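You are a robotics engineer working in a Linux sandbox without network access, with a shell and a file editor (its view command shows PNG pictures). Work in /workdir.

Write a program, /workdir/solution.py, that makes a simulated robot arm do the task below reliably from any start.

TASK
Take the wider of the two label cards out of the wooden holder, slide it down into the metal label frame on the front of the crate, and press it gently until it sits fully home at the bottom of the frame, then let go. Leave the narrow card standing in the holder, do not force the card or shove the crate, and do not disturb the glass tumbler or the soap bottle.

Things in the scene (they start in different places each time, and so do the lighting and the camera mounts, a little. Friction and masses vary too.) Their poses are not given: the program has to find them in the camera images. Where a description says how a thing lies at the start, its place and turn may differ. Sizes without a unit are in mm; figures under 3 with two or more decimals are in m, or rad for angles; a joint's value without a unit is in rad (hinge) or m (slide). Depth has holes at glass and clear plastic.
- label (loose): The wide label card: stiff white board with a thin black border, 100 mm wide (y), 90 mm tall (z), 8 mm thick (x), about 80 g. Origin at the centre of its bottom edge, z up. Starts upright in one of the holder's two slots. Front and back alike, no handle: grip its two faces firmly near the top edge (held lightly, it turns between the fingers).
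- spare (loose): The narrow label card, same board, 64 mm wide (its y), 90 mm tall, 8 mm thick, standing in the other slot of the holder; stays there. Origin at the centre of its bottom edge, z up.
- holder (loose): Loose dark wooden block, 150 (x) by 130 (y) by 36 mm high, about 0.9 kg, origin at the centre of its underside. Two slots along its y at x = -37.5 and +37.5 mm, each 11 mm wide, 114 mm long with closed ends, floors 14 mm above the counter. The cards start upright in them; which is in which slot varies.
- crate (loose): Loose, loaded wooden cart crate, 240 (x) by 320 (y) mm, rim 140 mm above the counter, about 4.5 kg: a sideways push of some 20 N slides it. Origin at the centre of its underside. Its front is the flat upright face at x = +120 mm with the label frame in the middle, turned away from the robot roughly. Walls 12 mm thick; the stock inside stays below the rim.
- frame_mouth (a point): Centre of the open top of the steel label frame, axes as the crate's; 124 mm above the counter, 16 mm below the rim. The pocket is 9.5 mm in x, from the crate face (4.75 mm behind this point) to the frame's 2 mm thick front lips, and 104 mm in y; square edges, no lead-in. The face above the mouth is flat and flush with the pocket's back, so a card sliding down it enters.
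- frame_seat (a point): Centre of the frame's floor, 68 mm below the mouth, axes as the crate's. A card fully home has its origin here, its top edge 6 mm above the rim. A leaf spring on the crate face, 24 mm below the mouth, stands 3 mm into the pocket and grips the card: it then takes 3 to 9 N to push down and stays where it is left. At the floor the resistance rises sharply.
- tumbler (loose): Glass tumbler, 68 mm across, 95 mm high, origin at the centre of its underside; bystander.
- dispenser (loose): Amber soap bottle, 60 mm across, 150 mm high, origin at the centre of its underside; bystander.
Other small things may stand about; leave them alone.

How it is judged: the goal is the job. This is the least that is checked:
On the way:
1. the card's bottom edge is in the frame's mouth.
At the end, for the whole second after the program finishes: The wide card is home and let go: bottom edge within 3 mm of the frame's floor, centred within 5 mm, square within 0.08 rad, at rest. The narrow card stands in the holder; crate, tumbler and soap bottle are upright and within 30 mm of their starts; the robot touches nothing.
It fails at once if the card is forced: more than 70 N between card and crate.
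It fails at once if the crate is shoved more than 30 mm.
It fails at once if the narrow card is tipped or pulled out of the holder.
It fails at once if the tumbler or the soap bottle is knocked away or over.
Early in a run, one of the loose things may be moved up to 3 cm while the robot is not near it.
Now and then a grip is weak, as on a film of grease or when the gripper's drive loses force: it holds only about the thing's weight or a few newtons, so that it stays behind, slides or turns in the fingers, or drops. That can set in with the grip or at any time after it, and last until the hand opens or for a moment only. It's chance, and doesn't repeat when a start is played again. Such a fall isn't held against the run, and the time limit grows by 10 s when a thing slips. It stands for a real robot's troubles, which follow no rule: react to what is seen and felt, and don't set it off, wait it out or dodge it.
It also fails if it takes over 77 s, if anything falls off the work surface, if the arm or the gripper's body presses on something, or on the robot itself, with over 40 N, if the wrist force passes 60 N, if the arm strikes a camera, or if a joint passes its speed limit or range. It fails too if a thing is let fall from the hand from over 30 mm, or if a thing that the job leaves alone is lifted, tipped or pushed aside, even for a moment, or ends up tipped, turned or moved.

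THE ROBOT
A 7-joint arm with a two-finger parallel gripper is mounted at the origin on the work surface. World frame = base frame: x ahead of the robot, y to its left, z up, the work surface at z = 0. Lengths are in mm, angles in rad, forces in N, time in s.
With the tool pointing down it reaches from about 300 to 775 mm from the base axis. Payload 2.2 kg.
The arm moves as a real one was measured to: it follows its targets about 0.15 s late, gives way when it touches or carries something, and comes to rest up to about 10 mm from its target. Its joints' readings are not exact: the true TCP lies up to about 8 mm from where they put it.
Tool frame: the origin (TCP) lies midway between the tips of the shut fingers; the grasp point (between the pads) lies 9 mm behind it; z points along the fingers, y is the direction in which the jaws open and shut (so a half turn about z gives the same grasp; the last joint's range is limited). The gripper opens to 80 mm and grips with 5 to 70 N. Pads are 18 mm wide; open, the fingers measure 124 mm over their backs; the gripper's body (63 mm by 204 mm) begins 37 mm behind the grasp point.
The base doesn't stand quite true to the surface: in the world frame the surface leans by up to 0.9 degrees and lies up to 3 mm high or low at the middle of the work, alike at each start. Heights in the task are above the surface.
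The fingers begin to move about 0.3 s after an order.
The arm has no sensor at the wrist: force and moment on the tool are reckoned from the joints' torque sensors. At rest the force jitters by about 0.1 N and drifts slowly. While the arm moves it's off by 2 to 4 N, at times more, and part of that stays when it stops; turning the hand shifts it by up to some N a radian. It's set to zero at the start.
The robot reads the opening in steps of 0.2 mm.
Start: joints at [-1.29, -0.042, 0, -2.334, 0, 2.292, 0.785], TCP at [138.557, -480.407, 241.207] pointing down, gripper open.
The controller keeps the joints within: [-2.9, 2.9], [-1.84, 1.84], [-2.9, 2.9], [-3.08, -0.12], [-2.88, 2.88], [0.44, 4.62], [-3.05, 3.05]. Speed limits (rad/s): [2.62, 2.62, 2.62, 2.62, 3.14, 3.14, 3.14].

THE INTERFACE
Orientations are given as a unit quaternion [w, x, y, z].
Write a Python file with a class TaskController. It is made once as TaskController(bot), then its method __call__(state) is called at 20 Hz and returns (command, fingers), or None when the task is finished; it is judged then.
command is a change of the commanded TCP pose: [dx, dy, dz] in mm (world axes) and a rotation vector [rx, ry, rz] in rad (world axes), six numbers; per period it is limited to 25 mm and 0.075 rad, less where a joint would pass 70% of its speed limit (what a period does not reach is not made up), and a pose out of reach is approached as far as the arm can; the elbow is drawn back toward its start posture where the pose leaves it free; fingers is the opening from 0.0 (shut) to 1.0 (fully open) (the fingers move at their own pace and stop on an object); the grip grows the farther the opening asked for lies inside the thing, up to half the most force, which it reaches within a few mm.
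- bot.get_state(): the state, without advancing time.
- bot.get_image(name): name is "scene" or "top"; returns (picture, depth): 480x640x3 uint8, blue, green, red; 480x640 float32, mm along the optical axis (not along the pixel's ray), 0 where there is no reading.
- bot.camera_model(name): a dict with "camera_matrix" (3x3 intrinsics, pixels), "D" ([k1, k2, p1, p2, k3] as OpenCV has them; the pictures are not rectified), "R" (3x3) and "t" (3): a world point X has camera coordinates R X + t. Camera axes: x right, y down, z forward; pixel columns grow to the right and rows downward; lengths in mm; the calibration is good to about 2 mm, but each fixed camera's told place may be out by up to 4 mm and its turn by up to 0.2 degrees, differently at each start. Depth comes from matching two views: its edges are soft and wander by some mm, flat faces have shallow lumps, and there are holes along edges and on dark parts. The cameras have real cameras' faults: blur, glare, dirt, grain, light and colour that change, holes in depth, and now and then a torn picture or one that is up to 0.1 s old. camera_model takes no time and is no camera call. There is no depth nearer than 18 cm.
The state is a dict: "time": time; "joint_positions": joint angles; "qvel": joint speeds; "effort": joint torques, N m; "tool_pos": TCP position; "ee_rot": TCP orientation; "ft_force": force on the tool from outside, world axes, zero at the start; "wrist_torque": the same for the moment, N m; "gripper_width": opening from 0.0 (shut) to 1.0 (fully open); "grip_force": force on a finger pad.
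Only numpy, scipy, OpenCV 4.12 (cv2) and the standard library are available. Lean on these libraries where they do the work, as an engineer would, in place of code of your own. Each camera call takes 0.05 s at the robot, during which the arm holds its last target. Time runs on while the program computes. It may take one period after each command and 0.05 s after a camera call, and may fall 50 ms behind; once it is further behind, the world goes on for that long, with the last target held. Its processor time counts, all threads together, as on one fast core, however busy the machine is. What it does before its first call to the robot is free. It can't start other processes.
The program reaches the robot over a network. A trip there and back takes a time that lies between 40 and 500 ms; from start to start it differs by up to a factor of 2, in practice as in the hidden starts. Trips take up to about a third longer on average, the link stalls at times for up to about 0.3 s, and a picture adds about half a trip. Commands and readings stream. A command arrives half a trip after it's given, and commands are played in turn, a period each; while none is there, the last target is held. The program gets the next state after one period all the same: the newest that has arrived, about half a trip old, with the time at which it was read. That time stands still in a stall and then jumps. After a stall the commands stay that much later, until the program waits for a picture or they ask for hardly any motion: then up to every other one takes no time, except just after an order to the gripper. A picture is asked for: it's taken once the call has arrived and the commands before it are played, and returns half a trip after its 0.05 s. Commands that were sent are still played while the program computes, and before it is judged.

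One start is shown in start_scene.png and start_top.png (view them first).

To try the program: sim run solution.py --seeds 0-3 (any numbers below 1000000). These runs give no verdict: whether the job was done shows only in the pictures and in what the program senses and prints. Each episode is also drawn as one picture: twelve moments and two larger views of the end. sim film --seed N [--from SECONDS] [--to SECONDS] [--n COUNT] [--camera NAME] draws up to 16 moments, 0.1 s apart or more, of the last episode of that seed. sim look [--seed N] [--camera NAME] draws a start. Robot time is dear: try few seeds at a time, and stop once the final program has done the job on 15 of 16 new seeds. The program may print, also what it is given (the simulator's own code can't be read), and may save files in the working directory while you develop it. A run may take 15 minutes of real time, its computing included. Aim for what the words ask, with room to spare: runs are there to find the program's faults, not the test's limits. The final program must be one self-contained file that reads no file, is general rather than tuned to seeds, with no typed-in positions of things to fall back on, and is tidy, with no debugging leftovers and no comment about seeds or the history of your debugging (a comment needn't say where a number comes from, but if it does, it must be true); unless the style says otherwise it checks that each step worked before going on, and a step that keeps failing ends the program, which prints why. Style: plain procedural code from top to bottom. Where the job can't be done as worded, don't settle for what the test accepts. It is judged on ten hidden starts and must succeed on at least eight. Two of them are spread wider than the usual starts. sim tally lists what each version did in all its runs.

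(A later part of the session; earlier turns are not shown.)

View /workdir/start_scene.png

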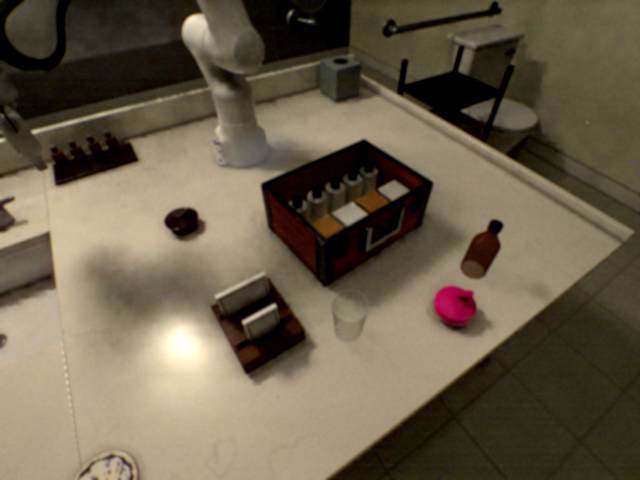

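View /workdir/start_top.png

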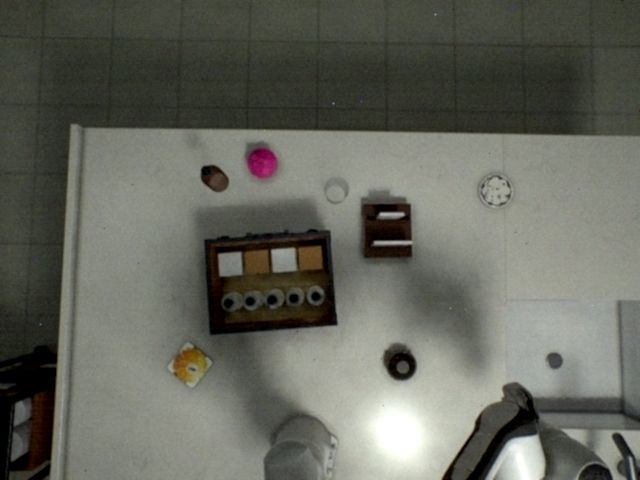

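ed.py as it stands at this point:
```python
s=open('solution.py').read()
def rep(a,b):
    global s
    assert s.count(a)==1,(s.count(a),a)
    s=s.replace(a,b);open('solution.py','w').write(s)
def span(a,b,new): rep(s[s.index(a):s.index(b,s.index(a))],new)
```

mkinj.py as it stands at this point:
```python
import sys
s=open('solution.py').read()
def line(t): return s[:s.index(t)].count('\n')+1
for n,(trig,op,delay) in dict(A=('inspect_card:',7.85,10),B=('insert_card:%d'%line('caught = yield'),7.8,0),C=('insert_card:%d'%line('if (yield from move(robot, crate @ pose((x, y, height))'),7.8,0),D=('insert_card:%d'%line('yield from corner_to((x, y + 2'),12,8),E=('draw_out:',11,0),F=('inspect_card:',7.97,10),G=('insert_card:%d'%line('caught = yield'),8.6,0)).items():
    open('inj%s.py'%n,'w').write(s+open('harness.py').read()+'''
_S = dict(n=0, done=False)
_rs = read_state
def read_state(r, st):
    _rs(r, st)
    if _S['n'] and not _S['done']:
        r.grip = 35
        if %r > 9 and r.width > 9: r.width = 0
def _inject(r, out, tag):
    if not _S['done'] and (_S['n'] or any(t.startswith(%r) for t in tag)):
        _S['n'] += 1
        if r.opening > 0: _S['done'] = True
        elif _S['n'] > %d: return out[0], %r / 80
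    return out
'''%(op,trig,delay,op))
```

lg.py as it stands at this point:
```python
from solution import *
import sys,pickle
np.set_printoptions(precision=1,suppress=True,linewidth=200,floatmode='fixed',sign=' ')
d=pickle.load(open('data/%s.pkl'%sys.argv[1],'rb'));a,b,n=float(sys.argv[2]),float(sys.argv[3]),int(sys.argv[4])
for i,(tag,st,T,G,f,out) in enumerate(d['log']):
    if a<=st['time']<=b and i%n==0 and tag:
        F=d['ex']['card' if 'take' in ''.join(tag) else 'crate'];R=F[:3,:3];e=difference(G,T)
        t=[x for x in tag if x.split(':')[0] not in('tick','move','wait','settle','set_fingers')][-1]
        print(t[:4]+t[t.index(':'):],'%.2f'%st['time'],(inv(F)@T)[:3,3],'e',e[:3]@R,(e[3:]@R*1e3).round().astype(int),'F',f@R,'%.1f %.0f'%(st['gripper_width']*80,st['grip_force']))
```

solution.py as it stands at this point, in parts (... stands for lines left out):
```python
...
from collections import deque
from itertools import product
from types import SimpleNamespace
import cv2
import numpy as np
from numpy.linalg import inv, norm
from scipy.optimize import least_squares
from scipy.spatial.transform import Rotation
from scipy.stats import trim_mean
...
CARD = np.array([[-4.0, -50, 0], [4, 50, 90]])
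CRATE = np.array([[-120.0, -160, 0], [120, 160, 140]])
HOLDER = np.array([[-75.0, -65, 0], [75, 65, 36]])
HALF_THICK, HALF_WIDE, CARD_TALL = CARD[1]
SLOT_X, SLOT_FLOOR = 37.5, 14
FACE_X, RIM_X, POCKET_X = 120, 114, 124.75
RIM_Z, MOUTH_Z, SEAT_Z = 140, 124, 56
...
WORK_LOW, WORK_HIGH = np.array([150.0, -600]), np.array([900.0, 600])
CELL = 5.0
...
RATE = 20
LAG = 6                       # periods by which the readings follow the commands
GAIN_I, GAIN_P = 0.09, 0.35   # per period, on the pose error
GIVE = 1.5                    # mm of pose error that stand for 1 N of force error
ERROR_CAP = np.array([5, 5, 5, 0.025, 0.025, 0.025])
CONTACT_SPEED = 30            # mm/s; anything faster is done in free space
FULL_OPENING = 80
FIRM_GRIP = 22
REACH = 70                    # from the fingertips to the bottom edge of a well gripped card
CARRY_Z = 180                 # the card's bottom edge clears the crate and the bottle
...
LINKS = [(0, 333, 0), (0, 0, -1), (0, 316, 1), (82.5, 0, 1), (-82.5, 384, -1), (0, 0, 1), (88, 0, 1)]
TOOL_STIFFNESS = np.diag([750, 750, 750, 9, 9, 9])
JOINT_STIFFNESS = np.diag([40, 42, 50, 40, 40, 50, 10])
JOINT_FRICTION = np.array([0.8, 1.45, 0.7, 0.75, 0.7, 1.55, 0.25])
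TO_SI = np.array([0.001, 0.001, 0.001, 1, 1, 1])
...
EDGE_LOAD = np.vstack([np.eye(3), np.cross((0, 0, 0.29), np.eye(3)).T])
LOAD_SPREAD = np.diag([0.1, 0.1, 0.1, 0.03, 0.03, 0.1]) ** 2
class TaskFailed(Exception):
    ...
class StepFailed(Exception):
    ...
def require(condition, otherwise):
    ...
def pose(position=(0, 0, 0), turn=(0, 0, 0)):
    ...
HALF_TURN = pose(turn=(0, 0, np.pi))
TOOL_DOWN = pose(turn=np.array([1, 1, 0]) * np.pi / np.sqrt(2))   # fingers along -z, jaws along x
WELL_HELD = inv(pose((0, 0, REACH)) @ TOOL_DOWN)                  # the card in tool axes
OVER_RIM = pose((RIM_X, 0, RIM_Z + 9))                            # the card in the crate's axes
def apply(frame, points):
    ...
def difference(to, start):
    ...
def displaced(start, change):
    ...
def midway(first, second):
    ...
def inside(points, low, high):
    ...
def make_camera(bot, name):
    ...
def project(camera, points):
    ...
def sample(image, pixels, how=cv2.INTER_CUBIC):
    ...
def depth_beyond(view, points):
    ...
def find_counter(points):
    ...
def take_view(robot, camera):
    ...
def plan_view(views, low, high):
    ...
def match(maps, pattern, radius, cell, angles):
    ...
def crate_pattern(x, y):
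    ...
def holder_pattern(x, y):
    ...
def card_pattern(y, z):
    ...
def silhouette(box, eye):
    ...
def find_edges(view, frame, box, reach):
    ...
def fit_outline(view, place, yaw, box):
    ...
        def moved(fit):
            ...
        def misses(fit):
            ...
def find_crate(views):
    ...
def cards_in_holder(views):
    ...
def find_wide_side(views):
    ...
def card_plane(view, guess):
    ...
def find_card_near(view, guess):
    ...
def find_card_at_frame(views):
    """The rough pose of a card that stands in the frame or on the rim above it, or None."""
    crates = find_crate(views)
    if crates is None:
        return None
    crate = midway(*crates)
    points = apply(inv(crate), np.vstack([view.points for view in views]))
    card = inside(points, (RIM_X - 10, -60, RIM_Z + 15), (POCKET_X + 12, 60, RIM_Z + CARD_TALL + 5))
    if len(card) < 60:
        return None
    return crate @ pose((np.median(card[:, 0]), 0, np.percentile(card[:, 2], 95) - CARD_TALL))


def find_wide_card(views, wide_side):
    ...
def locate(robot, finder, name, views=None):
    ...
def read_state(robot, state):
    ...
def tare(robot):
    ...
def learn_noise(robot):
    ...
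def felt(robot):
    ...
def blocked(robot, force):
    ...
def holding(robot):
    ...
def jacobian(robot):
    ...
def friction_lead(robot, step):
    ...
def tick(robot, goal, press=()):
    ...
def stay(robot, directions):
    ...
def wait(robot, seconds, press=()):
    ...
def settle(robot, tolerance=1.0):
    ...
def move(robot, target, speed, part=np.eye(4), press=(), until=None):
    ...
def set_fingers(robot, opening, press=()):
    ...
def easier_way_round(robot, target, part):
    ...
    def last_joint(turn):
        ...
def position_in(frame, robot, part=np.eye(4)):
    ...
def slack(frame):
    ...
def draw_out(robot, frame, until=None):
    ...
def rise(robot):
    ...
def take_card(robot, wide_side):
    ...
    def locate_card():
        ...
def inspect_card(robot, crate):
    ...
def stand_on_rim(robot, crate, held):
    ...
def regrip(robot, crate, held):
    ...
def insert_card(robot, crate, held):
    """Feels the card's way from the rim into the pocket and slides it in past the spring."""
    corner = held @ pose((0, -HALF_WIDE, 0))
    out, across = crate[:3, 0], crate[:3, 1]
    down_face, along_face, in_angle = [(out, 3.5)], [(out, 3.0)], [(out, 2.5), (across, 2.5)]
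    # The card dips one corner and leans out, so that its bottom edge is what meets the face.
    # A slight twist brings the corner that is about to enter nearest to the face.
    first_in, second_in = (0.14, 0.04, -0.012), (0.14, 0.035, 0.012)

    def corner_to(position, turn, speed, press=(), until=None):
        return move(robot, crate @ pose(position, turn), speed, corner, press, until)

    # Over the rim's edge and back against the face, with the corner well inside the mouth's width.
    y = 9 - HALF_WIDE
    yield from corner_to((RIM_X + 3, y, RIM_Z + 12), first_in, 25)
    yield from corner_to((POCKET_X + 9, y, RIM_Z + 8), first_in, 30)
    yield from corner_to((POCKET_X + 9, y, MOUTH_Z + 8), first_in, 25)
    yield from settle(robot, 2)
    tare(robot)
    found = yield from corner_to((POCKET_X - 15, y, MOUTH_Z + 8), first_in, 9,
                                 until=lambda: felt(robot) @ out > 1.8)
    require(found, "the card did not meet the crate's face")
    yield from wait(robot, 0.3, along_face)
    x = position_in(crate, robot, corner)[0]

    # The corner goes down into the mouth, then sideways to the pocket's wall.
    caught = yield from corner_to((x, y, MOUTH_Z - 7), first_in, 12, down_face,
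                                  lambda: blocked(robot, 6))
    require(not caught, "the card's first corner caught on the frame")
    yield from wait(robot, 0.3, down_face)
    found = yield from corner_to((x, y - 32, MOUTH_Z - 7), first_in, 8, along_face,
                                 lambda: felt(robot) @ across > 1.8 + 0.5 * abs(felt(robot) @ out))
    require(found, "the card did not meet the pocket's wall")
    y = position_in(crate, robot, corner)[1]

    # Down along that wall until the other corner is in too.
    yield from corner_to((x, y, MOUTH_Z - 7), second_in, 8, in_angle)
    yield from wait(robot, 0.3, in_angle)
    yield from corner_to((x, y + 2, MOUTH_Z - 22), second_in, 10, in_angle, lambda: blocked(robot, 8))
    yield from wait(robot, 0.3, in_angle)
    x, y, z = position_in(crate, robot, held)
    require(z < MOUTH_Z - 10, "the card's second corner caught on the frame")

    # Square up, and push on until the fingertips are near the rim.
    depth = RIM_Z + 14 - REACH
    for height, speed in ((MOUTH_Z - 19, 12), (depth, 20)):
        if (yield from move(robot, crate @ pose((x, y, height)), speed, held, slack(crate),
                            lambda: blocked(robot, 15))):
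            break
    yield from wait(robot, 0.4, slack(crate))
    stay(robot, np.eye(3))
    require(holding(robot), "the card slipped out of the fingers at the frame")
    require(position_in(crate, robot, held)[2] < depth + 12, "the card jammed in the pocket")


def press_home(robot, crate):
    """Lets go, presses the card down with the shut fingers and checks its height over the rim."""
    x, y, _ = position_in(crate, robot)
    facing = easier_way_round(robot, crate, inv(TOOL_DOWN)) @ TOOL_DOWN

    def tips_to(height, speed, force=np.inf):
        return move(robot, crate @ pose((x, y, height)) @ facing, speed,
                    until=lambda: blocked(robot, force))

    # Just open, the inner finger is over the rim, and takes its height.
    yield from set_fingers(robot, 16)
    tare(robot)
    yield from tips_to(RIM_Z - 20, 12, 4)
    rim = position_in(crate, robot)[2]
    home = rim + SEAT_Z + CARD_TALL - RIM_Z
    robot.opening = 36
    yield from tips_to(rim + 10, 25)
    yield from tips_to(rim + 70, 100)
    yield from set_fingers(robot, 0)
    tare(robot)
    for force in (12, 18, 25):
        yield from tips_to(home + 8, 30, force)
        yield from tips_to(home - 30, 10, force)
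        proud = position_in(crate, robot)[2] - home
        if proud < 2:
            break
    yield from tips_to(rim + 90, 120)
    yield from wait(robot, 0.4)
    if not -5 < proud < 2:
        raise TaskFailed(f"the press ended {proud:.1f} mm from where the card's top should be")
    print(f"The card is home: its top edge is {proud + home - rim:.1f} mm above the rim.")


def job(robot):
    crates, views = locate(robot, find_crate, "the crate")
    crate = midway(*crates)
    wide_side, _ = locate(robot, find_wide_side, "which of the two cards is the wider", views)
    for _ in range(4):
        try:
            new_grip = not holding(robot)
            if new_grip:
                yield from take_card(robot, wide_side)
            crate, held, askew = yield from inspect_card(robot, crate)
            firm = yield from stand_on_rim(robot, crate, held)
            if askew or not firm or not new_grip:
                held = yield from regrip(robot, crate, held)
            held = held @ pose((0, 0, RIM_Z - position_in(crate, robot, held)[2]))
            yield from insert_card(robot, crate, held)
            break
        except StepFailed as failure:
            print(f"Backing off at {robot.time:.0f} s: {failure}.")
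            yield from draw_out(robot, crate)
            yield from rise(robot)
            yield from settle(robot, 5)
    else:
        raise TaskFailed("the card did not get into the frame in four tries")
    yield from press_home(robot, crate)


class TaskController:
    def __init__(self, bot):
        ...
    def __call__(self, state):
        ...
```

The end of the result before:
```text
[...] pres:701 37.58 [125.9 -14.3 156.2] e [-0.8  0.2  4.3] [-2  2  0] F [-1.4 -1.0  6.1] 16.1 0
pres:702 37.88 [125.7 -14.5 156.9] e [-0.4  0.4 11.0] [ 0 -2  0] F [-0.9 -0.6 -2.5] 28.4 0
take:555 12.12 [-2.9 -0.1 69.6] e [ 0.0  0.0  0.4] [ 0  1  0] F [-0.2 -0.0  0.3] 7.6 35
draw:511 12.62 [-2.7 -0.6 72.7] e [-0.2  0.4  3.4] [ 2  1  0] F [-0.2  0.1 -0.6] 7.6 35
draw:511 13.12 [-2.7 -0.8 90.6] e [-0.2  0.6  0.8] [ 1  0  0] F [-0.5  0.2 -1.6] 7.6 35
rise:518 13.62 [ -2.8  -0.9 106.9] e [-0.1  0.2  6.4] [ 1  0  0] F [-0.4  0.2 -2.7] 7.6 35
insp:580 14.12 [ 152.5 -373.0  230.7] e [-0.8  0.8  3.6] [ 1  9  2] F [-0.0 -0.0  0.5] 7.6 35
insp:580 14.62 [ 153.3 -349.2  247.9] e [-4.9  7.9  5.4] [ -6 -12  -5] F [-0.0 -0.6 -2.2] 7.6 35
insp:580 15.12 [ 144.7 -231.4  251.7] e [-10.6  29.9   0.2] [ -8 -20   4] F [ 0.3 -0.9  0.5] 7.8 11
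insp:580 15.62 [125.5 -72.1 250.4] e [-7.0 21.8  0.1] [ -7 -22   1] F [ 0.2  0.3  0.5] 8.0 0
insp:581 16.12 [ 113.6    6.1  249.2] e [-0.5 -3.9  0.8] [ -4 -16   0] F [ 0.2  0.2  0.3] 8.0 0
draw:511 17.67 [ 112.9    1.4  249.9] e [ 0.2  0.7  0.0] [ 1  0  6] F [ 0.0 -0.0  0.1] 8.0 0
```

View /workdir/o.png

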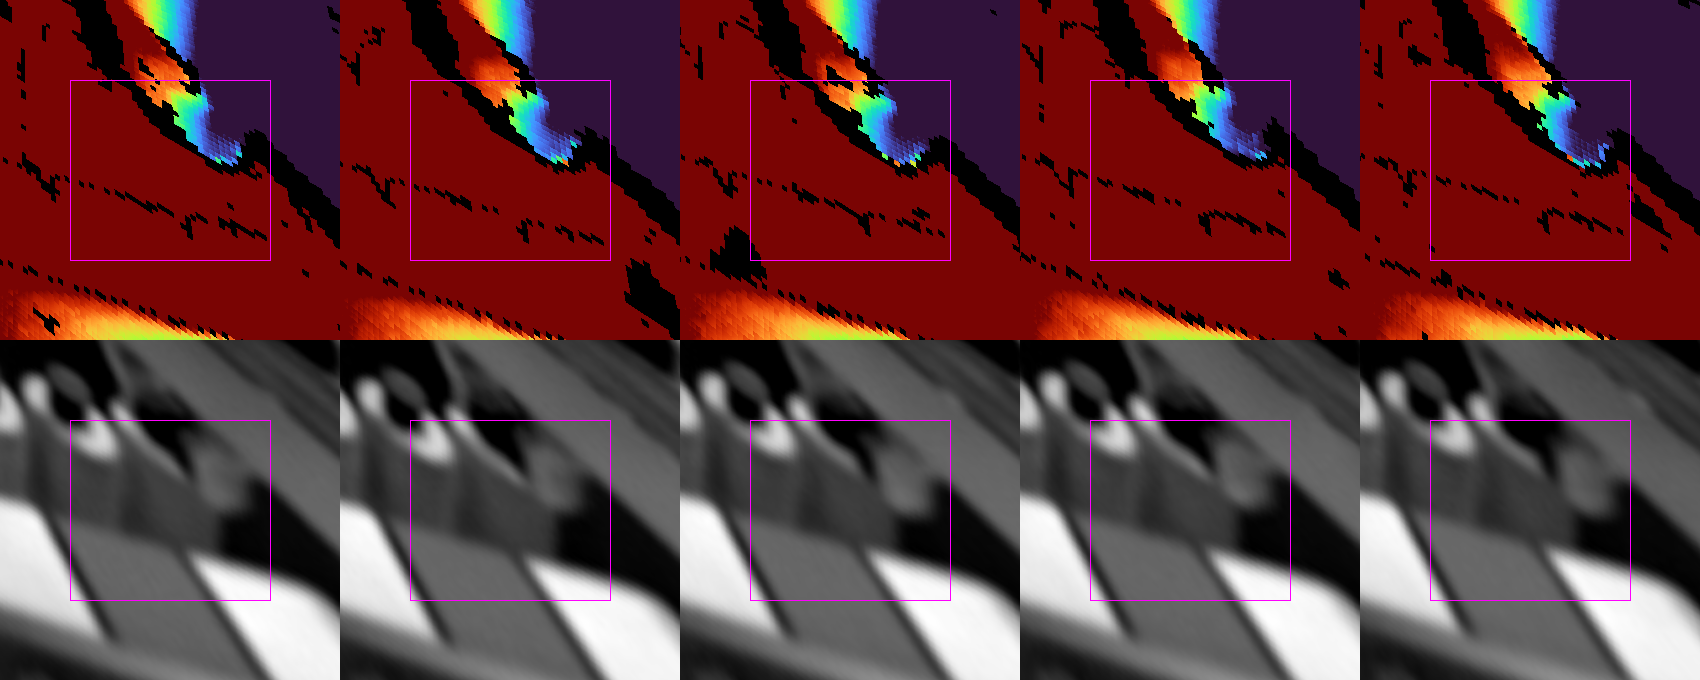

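```bash
cd /workdir; python3 - <<'E'
from ed import *
rep('''        return move(robot, crate @ pose(position, turn), speed, corner, press, until)
''','''        require(robot.grip >= FIRM_GRIP, "the grip has gone weak")
        return move(robot, crate @ pose(position, turn), speed, corner, press, until)
''')
span("    # Square up, and push on","def job",'''    # Square up, and push on until the fingertips are near the rim.
    for height, speed in ((MOUTH_Z - 19, 12), (RIM_Z + 14 - REACH, 20)):
        if (yield from move(robot, crate @ pose((x, y, height)), speed, held, slack(crate),
                            lambda: blocked(robot, 15))):
            break
    yield from wait(robot, 0.4, slack(crate))
    stay(robot, np.eye(3))
    require(holding(robot), "the card slipped out of the fingers at the frame")


def let_go(robot, crate):
    """Opens the fingers a little and lowers the inner one onto the rim. Returns its height there.

    A card that is wedged in the mouth stands high enough to stop the hand short of the rim.
    """
    yield from set_fingers(robot, 16)
    tare(robot)
    lowered = pose(-30 * crate[:3, 2]) @ robot.trail[-1]
    touched = yield from move(robot, lowered, 12, until=lambda: blocked(robot, 4))
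    rim = position_in(crate, robot)[2]
    if not touched or rim > RIM_Z + 11:
        yield from set_fingers(robot, 0)
        raise StepFailed("the card jammed in the pocket")
    return rim


def press_home(robot, crate, rim):
    """Presses the card down with the shut fingers and checks its height over the rim."""
    x, y, _ = position_in(crate, robot)
    facing = easier_way_round(robot, crate, inv(TOOL_DOWN)) @ TOOL_DOWN
    home = rim + SEAT_Z + CARD_TALL - RIM_Z

    def tips_to(height, speed, until=None):
        return move(robot, crate @ pose((x, y, height)) @ facing, speed, until=until)

    # The fingers shut high up: a card that has slid in them may stand only as deep as the spring.
    robot.opening = 36
    yield from tips_to(rim + 10, 25)
    yield from tips_to(rim + 70, 100)
    yield from set_fingers(robot, 0)
    tare(robot)
    yield from tips_to(home + 8, 30, lambda: blocked(robot, 12))
    for force in (12, 18):
        yield from tips_to(home - 30, 10, lambda: blocked(robot, force))
        top = position_in(crate, robot)[2]
        if top < home + 2:
            break
    yield from tips_to(top + 10, 30)
    yield from tips_to(rim + 90, 120)
    yield from wait(robot, 0.4)
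    require(top < home + 2, f"the card stopped {top - home:.0f} mm short of home")
    print(f"The card is home: its top edge is {top - rim:.1f} mm above the rim.")


''')
rep('''            yield from insert_card(robot, crate, held)
            break
''','''            yield from insert_card(robot, crate, held)
            rim = yield from let_go(robot, crate)
            yield from press_home(robot, crate, rim)
            return
''')
rep('''    else:
        raise TaskFailed("the card did not get into the frame in four tries")
    yield from press_home(robot, crate)
''','''    raise TaskFailed("the card is not home after four tries")
''')
rep('''            yield from draw_out(robot, crate)
''','''            yield from wait(robot, 0.5, slack(crate))
            yield from draw_out(robot, crate)
''')
rep('''(RIM_X - 10, -60, RIM_Z + 15), (POCKET_X + 12, 60, RIM_Z + CARD_TALL + 5))
    if len(card) < 60:''','''(RIM_X - 10, -25, RIM_Z + 15), (POCKET_X + 12, 25, RIM_Z + CARD_TALL + 5))
    if len(card) < 30:''')
rep('''    print(f"The card is home''','''    require(top > rim + 1.5, "the fingers came down to the rim without meeting the card")
    print(f"The card is home''')
E
python3 mkinj.py; sim run injG.py --seeds 18-19
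```

```text
seed 18: stopped at 77.00 s: out of time (77.0 s, 2.09 s of it while the program computed)
  peaks (forces smoothed over 0.04 s; joint_speed as a share of its limit): {'wrist_N': 21.18, 'joint_speed': 0.29}
  printed:
     crate [412.09 236.11 -14.96] [-3.05 -0.28  0.23] card [ 610.93 -364.93  -71.84] card [ 612.5  -363.37  -69.33] crate [412.47 235.97 -14.73] [-3.37 -0.06 -0.26] seen [-5.43 -4.    3.    0.  ]
    Backing off at 38 s: the card jammed in the pocket.
     crate [412.1  236.1  -14.97] [-3.1  -0.31  0.07] seen [-5.01 23.69 15.21  0.38]
    The grip is in doubt: gripping again on the rim.
    Backing off at 67 s: the card jammed in the pocket.
     crate [413.37 236.02 -14.64] [-3.7  -0.15 -0.19] seen [-4. 12. 11.  0.]
    The grip is in doubt: gripping again on the rim.
    stand@21(114.0 -0.3 212.0) job@21(114.0 -0.5 142.0) inser@26(119.3 -40.5 132.3) inser@31(115.6 -65.8 117.7) inser@33(117.6 -15.8 110.2) let_g@37(120.5 -19.1 159.4) stand@48(113.9 7.2 205.7) regri@48(114.0 0.1 143.1) job@51(114.0 -1.0 139.9) inser@55(117.8 -41.7 132.3) inser@60(117.9 -56.6 117.3) inser@62(118.2 -4.4 108.6) let_g@66(119.4 -3.1 151.0) stand@75(113.5 -2.5 208.1) regri@75(113.4 -0.6 143.1)
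    log run23_411 end 75.9
    stand@21(114.0 -0.3 212.0) job@21(114.0 -0.5 142.0) inser@26(119.3 -40.5 132.3) inser@31(115.6 -65.8 117.7) inser@33(117.6 -15.8 110.2) let_g@37(120.5 -19.1 159.4) stand@48(113.9 7.2 205.7) regri@48(114.0 0.1 143.1) job@51(114.0 -1.0 139.9) inser@55(117.8 -41.7 132.3) inser@60(117.9 -56.6 117.3) inser@62(118.2 -4.4 108.6) let_g@66(119.4 -3.1 151.0) stand@75(113.5 -2.5 208.1) regri@75(113.4 -0.6 143.1)
    log run24_411 end 77.0
seed 19: ran (50.33 s, 2.73 s of it while the program computed)
  peaks (forces smoothed over 0.04 s; joint_speed as a share of its limit): {'wrist_N': 5.79, 'joint_speed': 0.25}
  printed:
     crate [508.14 176.7  -11.87] [3.86 4.53 0.31] card [ 530.7  -362.84   96.82] card [ 527.61 -363.18   97.3 ] crate [508.26 176.68 -11.83] [3.69 4.48 0.25] seen [-4.2  10.8  -2.96  0.04]
    Backing off at 33 s: the card did not meet the pocket's wall.
     crate [508.26 176.62 -11.95] [3.77 4.65 0.26]Backing off at 36 s: the card cannot be seen in the hand.
     crate [508.19 176.7  -11.81] [3.76 4.58 0.17]Backing off at 40 s: the card cannot be seen in the hand.
     crate [508.16 176.71 -11.94] [3.78 4.58 0.3 ]Backing off at 44 s: the card cannot be seen in the hand.
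    Gave up: the card is not home after four tries.
    moved holder, crate: [ 0.44  0.64 -0.  ] [ 0.04 -0.04 -0.  ]
    stand@22(114.1 0.4 206.9) job@22(114.3 0.4 136.9) inser@27(119.7 -41.9 132.1)
    log run22_510 end 47.6
seed 18 drawn, picture: /workdir/pics/film_34_18.png
seed 19 drawn, picture: /workdir/pics/film_34_19.png
2 run
```

View /workdir/pics/film_34_18.png

```bash
cd /workdir; python3 lg.py run23_411 62 67.5 3; python3 lg.py run23_411 38 62 14; python3 lg.py run22_510 26 33 10
```

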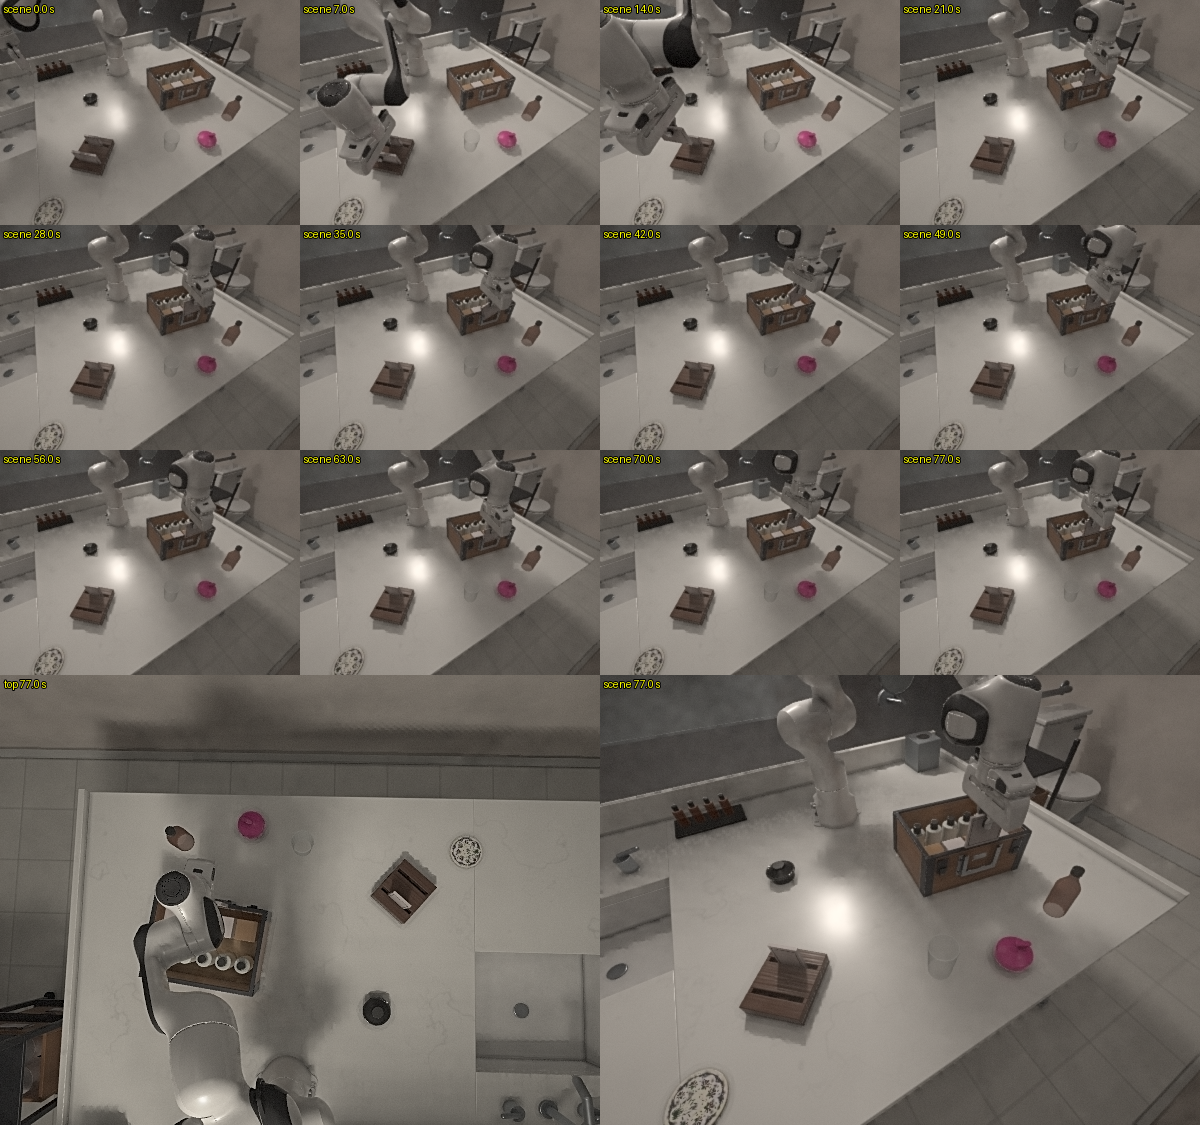

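```text
inse:676 62.06 [127.5 -20.5 171.5] e [-0.0 -0.1  0.6] [-1  1 -1] F [ 3.1  3.0  4.9] 7.6 35
inse:676 62.20 [127.6 -20.4 171.5] e [-0.1 -0.1  0.6] [-1  1 -1] F [ 2.6  2.6  4.5] 7.6 35
inse:676 62.35 [128.2 -19.6 171.2] e [-1.0  0.3  0.6] [-12  -3  -3] F [ 1.0  0.6  3.9] 7.6 35
inse:676 62.50 [128.9 -18.0 170.1] e [-2.0 -0.1  1.4] [ -8 -12  -6] F [ 1.0 -0.2  3.0] 7.6 35
inse:676 62.65 [128.9 -16.7 169.3] e [-2.3 -0.2  1.8] [ -6 -16  -6] F [ 1.5 -0.2  2.4] 7.6 35
inse:676 62.81 [128.7 -15.3 169.1] e [-2.4 -0.3  1.7] [ -6 -14  -5] F [ 1.4 -0.3  2.3] 7.6 35
inse:676 62.96 [128.5 -14.2 169.1] e [-2.6 -0.2  1.2] [ -7 -10  -3] F [ 1.3 -0.1  2.1] 7.6 35
inse:676 63.10 [128.4 -12.9 169.0] e [-2.7 -0.2  0.8] [-10  -8  -2] F [ 1.0  0.2  1.8] 7.6 35
inse:676 63.26 [128.3 -11.7 168.9] e [-2.9 -0.3  0.4] [-8 -7 -2] F [ 0.8  0.5  1.9] 7.6 35
inse:676 63.41 [128.1 -10.3 168.8] e [-3.0 -0.4  0.1] [-7 -7 -2] F [ 0.7  0.6  2.4] 7.6 35
inse:676 63.56 [127.7  -9.4 168.0] e [-2.6 -1.3 -2.1] [ 7 -1  0] F [ 0.2  0.7  4.7] 7.6 35
inse:676 63.71 [127.7  -9.2 166.4] e [-2.7 -1.5 -3.5] [ 11   1   1] F [ 0.2  1.2  4.2] 7.6 35
inse:676 63.86 [127.7  -9.4 163.0] e [-2.6 -1.3 -3.1] [ 11   1   2] F [ 0.0  1.2  4.2] 7.6 35
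inse:676 64.00 [127.7  -9.6 158.5] e [-2.6 -1.1 -1.6] [ 11   1   2] F [ 0.0  1.0  3.4] 7.6 35
inse:676 64.15 [127.7  -9.6 154.3] e [-2.6 -1.1 -0.4] [ 11   1   2] F [-0.2  1.1  3.3] 7.6 35
inse:679 64.31 [127.7  -9.5 151.3] e [-2.6 -1.2 -0.4] [ 11   1   2] F [-0.8  0.7  4.5] 7.6 35
inse:679 64.31 [127.7  -9.5 151.3] e [-2.6 -1.2 -3.4] [ 11   1   2] F [-0.8  0.7  4.5] 7.6 35
inse:679 64.61 [127.6  -9.2 147.1] e [-2.5 -1.6  0.8] [ 5  1  1] F [-0.2  0.1  3.6] 7.6 35
let_:689 64.75 [127.6  -9.2 147.0] e [ 0.0  0.0  0.2] [ 4  1  1] F [-0.0  0.1  3.5] 7.6 35
let_:689 64.91 [127.6  -9.2 146.8] e [ 0.0  0.0  0.3] [ 3  2  1] F [-0.0  0.3  3.5] 7.6 35
let_:689 65.06 [127.6  -9.2 146.8] e [ 0.0  0.0  0.3] [ 3  2  1] F [-0.1  0.3  3.4] 7.6 35
let_:689 65.21 [127.5  -9.2 146.7] e [ 0.1  0.1  0.4] [ 3  1  1] F [-0.6  0.9  1.7] 9.2 0
let_:692 65.36 [126.4  -9.6 145.7] e [ 1.2  0.4  1.4] [ 3 -2  3] F [-0.3  0.1 -0.4] 15.6 0
let_:692 65.50 [126.3  -9.5 145.7] e [ 1.3  0.3  1.4] [ 2 -3  5] F [-0.2  0.1 -0.4] 15.9 0
let_:692 65.65 [126.3  -9.4 145.7] e [ 1.3  0.3 -0.4] [ 1 -3  5] F [-0.1  0.1 -0.2] 16.1 0
let_:692 65.81 [126.3  -9.4 145.0] e [ 1.3  0.3 -1.5] [ 1 -3  4] F [-1.3 -0.3  4.0] 16.1 3
let_:692 65.96 [126.3  -9.4 145.0] e [ 1.3  0.3 -3.3] [ 1 -3  2] F [-1.3 -0.3  3.0] 16.1 2
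let_:695 66.10 [126.3  -9.4 145.0] e [ 0.0 -0.0  0.0] [ 1 -3  1] F [-1.9 -0.3  4.6] 16.1 3
let_:695 66.25 [126.3  -9.4 144.9] e [ 0.0 -0.0  0.1] [ 1 -3  0] F [-2.7 -0.6  7.3] 16.1 4
let_:695 66.36 [126.3  -9.4 144.8] e [ 0.0  0.0  0.2] [ 1 -3  0] F [-3.4 -0.8  9.6] 16.1 5
let_:695 66.36 [126.3  -9.4 144.8] e [ 0.0  0.0  0.2] [ 1 -3  0] F [-3.4 -0.8  9.6] 16.1 5
let_:695 66.71 [126.5  -9.0 144.9] e [-0.2 -0.4  0.1] [-3  1  1] F [-6.7 -1.7 13.2] 7.8 36
job::749 66.85 [126.4  -9.0 144.9] e [-0.2 -0.4  0.1] [-3  1  0] F [-5.4 -2.0 13.1] 7.8 36
job::749 67.00 [126.4  -9.0 144.9] e [-0.2 -0.4  0.1] [-3  1  0] F [-5.5 -1.9 13.1] 7.8 36
job::749 67.16 [126.4  -9.0 144.9] e [-0.1 -0.4  0.1] [-3  1  0] F [-4.5 -1.2 12.4] 7.8 36
draw:511 67.30 [126.4  -9.1 144.9] e [ 0.0  0.0  0.1] [-3  2  0] F [-2.2  0.2  8.8] 7.8 36
draw:511 67.45 [126.3  -9.1 145.0] e [ 0.1 -0.0  0.0] [-6  5  0] F [-0.8  0.9  7.3] 7.8 35
job::749 38.33 [126.6 -14.6 155.7] e [-2.2  0.1  0.6] [-3  4  1] F [-1.2 -0.6  5.9] 7.6 34
draw:511 39.03 [127.1 -14.5 156.4] e [-0.3 -0.1 12.1] [ 2 -5  0] F [ 0.3  0.7 -4.7] 7.6 34
rise:518 39.73 [127.9 -13.7 169.8] e [-0.5 -0.3 21.3] [  6 -12   0] F [ -0.4   0.1 -13.8] 7.6 34
job::752 40.42 [123.2 -15.5 244.6] e [ 3.5  1.6  7.3] [  6 -11  -1] F [  0.3   0.6 -14.4] 7.6 34
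insp:580 41.13 [126.2 -13.8 248.7] e [ 0.4 -0.1  3.1] [ 2 -3 -1] F [  0.6   0.6 -14.3] 7.6 34
insp:581 41.83 [ 117.7    8.7  242.5] e [ 0.3 -3.9  4.5] [ -3  -1 -10] F [  0.4   0.4 -13.4] 7.6 34
insp:599 43.67 [ 117.8    3.8  247.2] e [ 0.1  0.9 -0.2] [ 1 -5  1] F [  0.6   0.6 -13.9] 7.6 34
insp:600 44.44 [ 110.6    4.5  208.0] e [ 8.7 -3.7 -1.8] [-76 -25 -39] F [ -0.5  -1.3 -13.3] 7.6 34
insp:600 45.14 [ 122.4    0.0  205.9] e [-3.1  0.7 -0.2] [-2 -3 19] F [ -0.8  -1.6 -11.8] 7.6 34
stan:608 46.31 [119.7  -0.3 205.4] e [ 1.2  1.0  0.2] [-3 -3  5] F [ -0.7  -1.5 -12.0] 7.6 34
stan:610 47.00 [ 120.5    0.7  201.6] e [ 0.4  0.0 -0.4] [ 0 -1  2] F [ 0.2  0.1 -0.6] 7.6 34
regr:622 47.71 [ 120.8    1.1  199.5] e [-0.0 -0.2  0.2] [ 1  2 -1] F [-0.7  0.7  6.5] 7.6 35
regr:623 48.40 [ 122.2    0.7  197.6] e [-1.4  0.2  2.2] [-1  5 -4] F [-0.4  0.8  1.8] 18.0 0
regr:623 49.10 [122.4  -3.8 202.4] e [-1.5  1.7  0.6] [18  0 -1] F [ 0.9 -0.8 -0.3] 18.0 0
regr:624 49.81 [120.5  -4.9 203.3] e [ 0.4 -0.8  0.8] [10 -4 -3] F [ 1.3 -1.7 -0.8] 18.0 0
regr:625 50.51 [119.5  -5.1 203.9] e [ 1.4 -1.1  0.1] [ 3  4 -5] F [ 1.4 -1.8 -0.9] 17.3 0
inse:645 51.21 [123.2  -5.9 206.8] e [-0.2 -0.7  3.4] [ 15   6   2] F [ 1.4 -2.1 -1.9] 7.6 35
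inse:646 51.90 [130.4  -8.2 222.3] e [ 6.0  0.6 -2.3] [ -5 -11  -1] F [ 1.7 -2.7 -1.9] 7.6 35
inse:648 52.61 [144.8  -7.8 207.5] e [-0.7  0.1 -0.5] [-6 -4  4] F [ 1.7 -2.8 -2.0] 7.6 35
inse:650 53.29 [144.2  -5.9 202.1] e [-1.9 -1.8 -0.0] [-2  2 -5] F [-0.1 -0.1  0.6] 7.6 35
inse:650 54.01 [136.5  -7.5 202.4] e [-0.5 -0.1 -0.3] [ 1  1 -1] F [-0.2 -0.0  0.7] 7.6 35
inse:650 54.71 [130.3  -7.9 202.1] e [-0.7  0.3  0.1] [ 1  0  1] F [-0.1  0.1  0.7] 7.6 35
inse:653 55.41 [127.4  -8.3 202.5] e [ 0.9  0.0 -0.1] [-2  9  0] F [ 3.5 -0.6 -0.4] 7.6 35
inse:657 56.11 [127.4  -9.1 200.0] e [ 0.3  1.1 -3.2] [-2  5  2] F [ 4.1  0.3  2.0] 7.6 35
inse:660 56.81 [127.8  -8.5 189.4] e [ 0.2  0.8 -1.0] [ 1  1  1] F [ 3.6 -0.1  2.3] 7.6 35
inse:661 57.51 [128.4  -8.8 186.7] e [-0.5 -1.2  0.4] [ 1  1  0] F [ 2.6  1.0  0.5] 7.6 35
inse:661 58.21 [128.6 -14.1 185.7] e [-0.7 -1.5  1.4] [ 1 -1 -1] F [ 2.5  1.4  0.1] 7.6 35
inse:661 58.91 [128.4 -20.2 187.3] e [-0.5 -1.0 -0.2] [ 0  0 -1] F [ 2.7  1.2  0.5] 7.6 35
inse:667 59.60 [128.3 -23.4 187.6] e [ 0.0  0.0  0.0] [-3 -1 -1] F [ 3.3  3.7 -0.2] 7.6 35
inse:669 60.30 [127.6 -23.0 187.6] e [-0.0  0.1 -0.4] [-4 -3  4] F [ 3.2  2.0  1.6] 7.6 35
inse:669 61.01 [127.3 -22.7 184.7] e [-0.1  0.4 -3.5] [-3  2  0] F [ 3.6  2.7  3.0] 7.6 35
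inse:670 61.70 [127.5 -21.2 175.5] e [-0.7 -0.2 -1.3] [-2  1 -1] F [ 3.4  3.7  3.2] 7.6 35
inse:650 26.27 [133.0 -10.3 208.2] e [-1.0  1.0 -0.1] [ 0  0  3] F [ 0.0 -0.0  0.2] 7.6 35
inse:653 26.77 [130.8 -10.3 208.3] e [ 0.2 -0.0  0.0] [ 0  7  3] F [ 2.1 -0.4  0.3] 7.6 35
inse:657 27.27 [129.5 -10.2 208.3] e [ 0.1 -0.1 -0.7] [  0  10   2] F [ 3.8 -0.2 -1.1] 7.8 35
inse:657 27.77 [127.3 -10.0 203.2] e [ 2.5  0.1 -1.5] [ 2  1  0] F [ 2.2 -0.3  1.9] 8.8 7
inse:660 28.27 [126.7 -10.4 197.7] e [ 3.4  0.9 -2.1] [ 2  0 -1] F [ 3.2 -0.3  2.2] 8.8 10
inse:661 28.77 [127.0  -9.9 192.1] e [-0.1  0.6  1.0] [ 2  1  0] F [ 3.2 -0.2  1.3] 8.8 9
inse:661 29.27 [127.7 -11.5 192.2] e [-0.3 -1.8  1.0] [ 0  1 -1] F [ 2.3  0.9  0.1] 8.8 7
inse:661 29.77 [127.9 -16.3 191.9] e [-0.1 -1.0  1.3] [ 1  0  0] F [ 2.2  0.6  0.4] 8.6 6
inse:661 30.26 [127.6 -20.8 193.3] e [ 0.6 -0.6 -0.2] [ 0  1  0] F [ 2.3  0.7  0.5] 8.8 7
inse:661 30.77 [127.3 -23.2 193.7] e [ 1.3 -2.2 -0.5] [-1  1 -2] F [ 2.6  1.7  0.5] 8.8 8
inse:661 31.27 [126.9 -27.6 194.9] e [ 2.1 -1.7 -1.7] [-4  0  1] F [ 2.4  2.6  2.2] 8.8 9
inse:661 31.77 [126.4 -30.8 194.9] e [ 3.0 -2.5 -1.8] [-4  0 -1] F [ 2.6  2.8  3.3] 8.8 11
inse:661 32.27 [126.4 -36.6 194.1] e [ 3.4 -0.7 -0.9] [-2  0  1] F [ 2.6  2.7  4.1] 8.8 11
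job::749 32.77 [126.3 -40.2 193.8] e [ 3.9 -1.1 -0.6] [-2  1  0] F [ 2.7  2.4  4.1] 8.8 11
```

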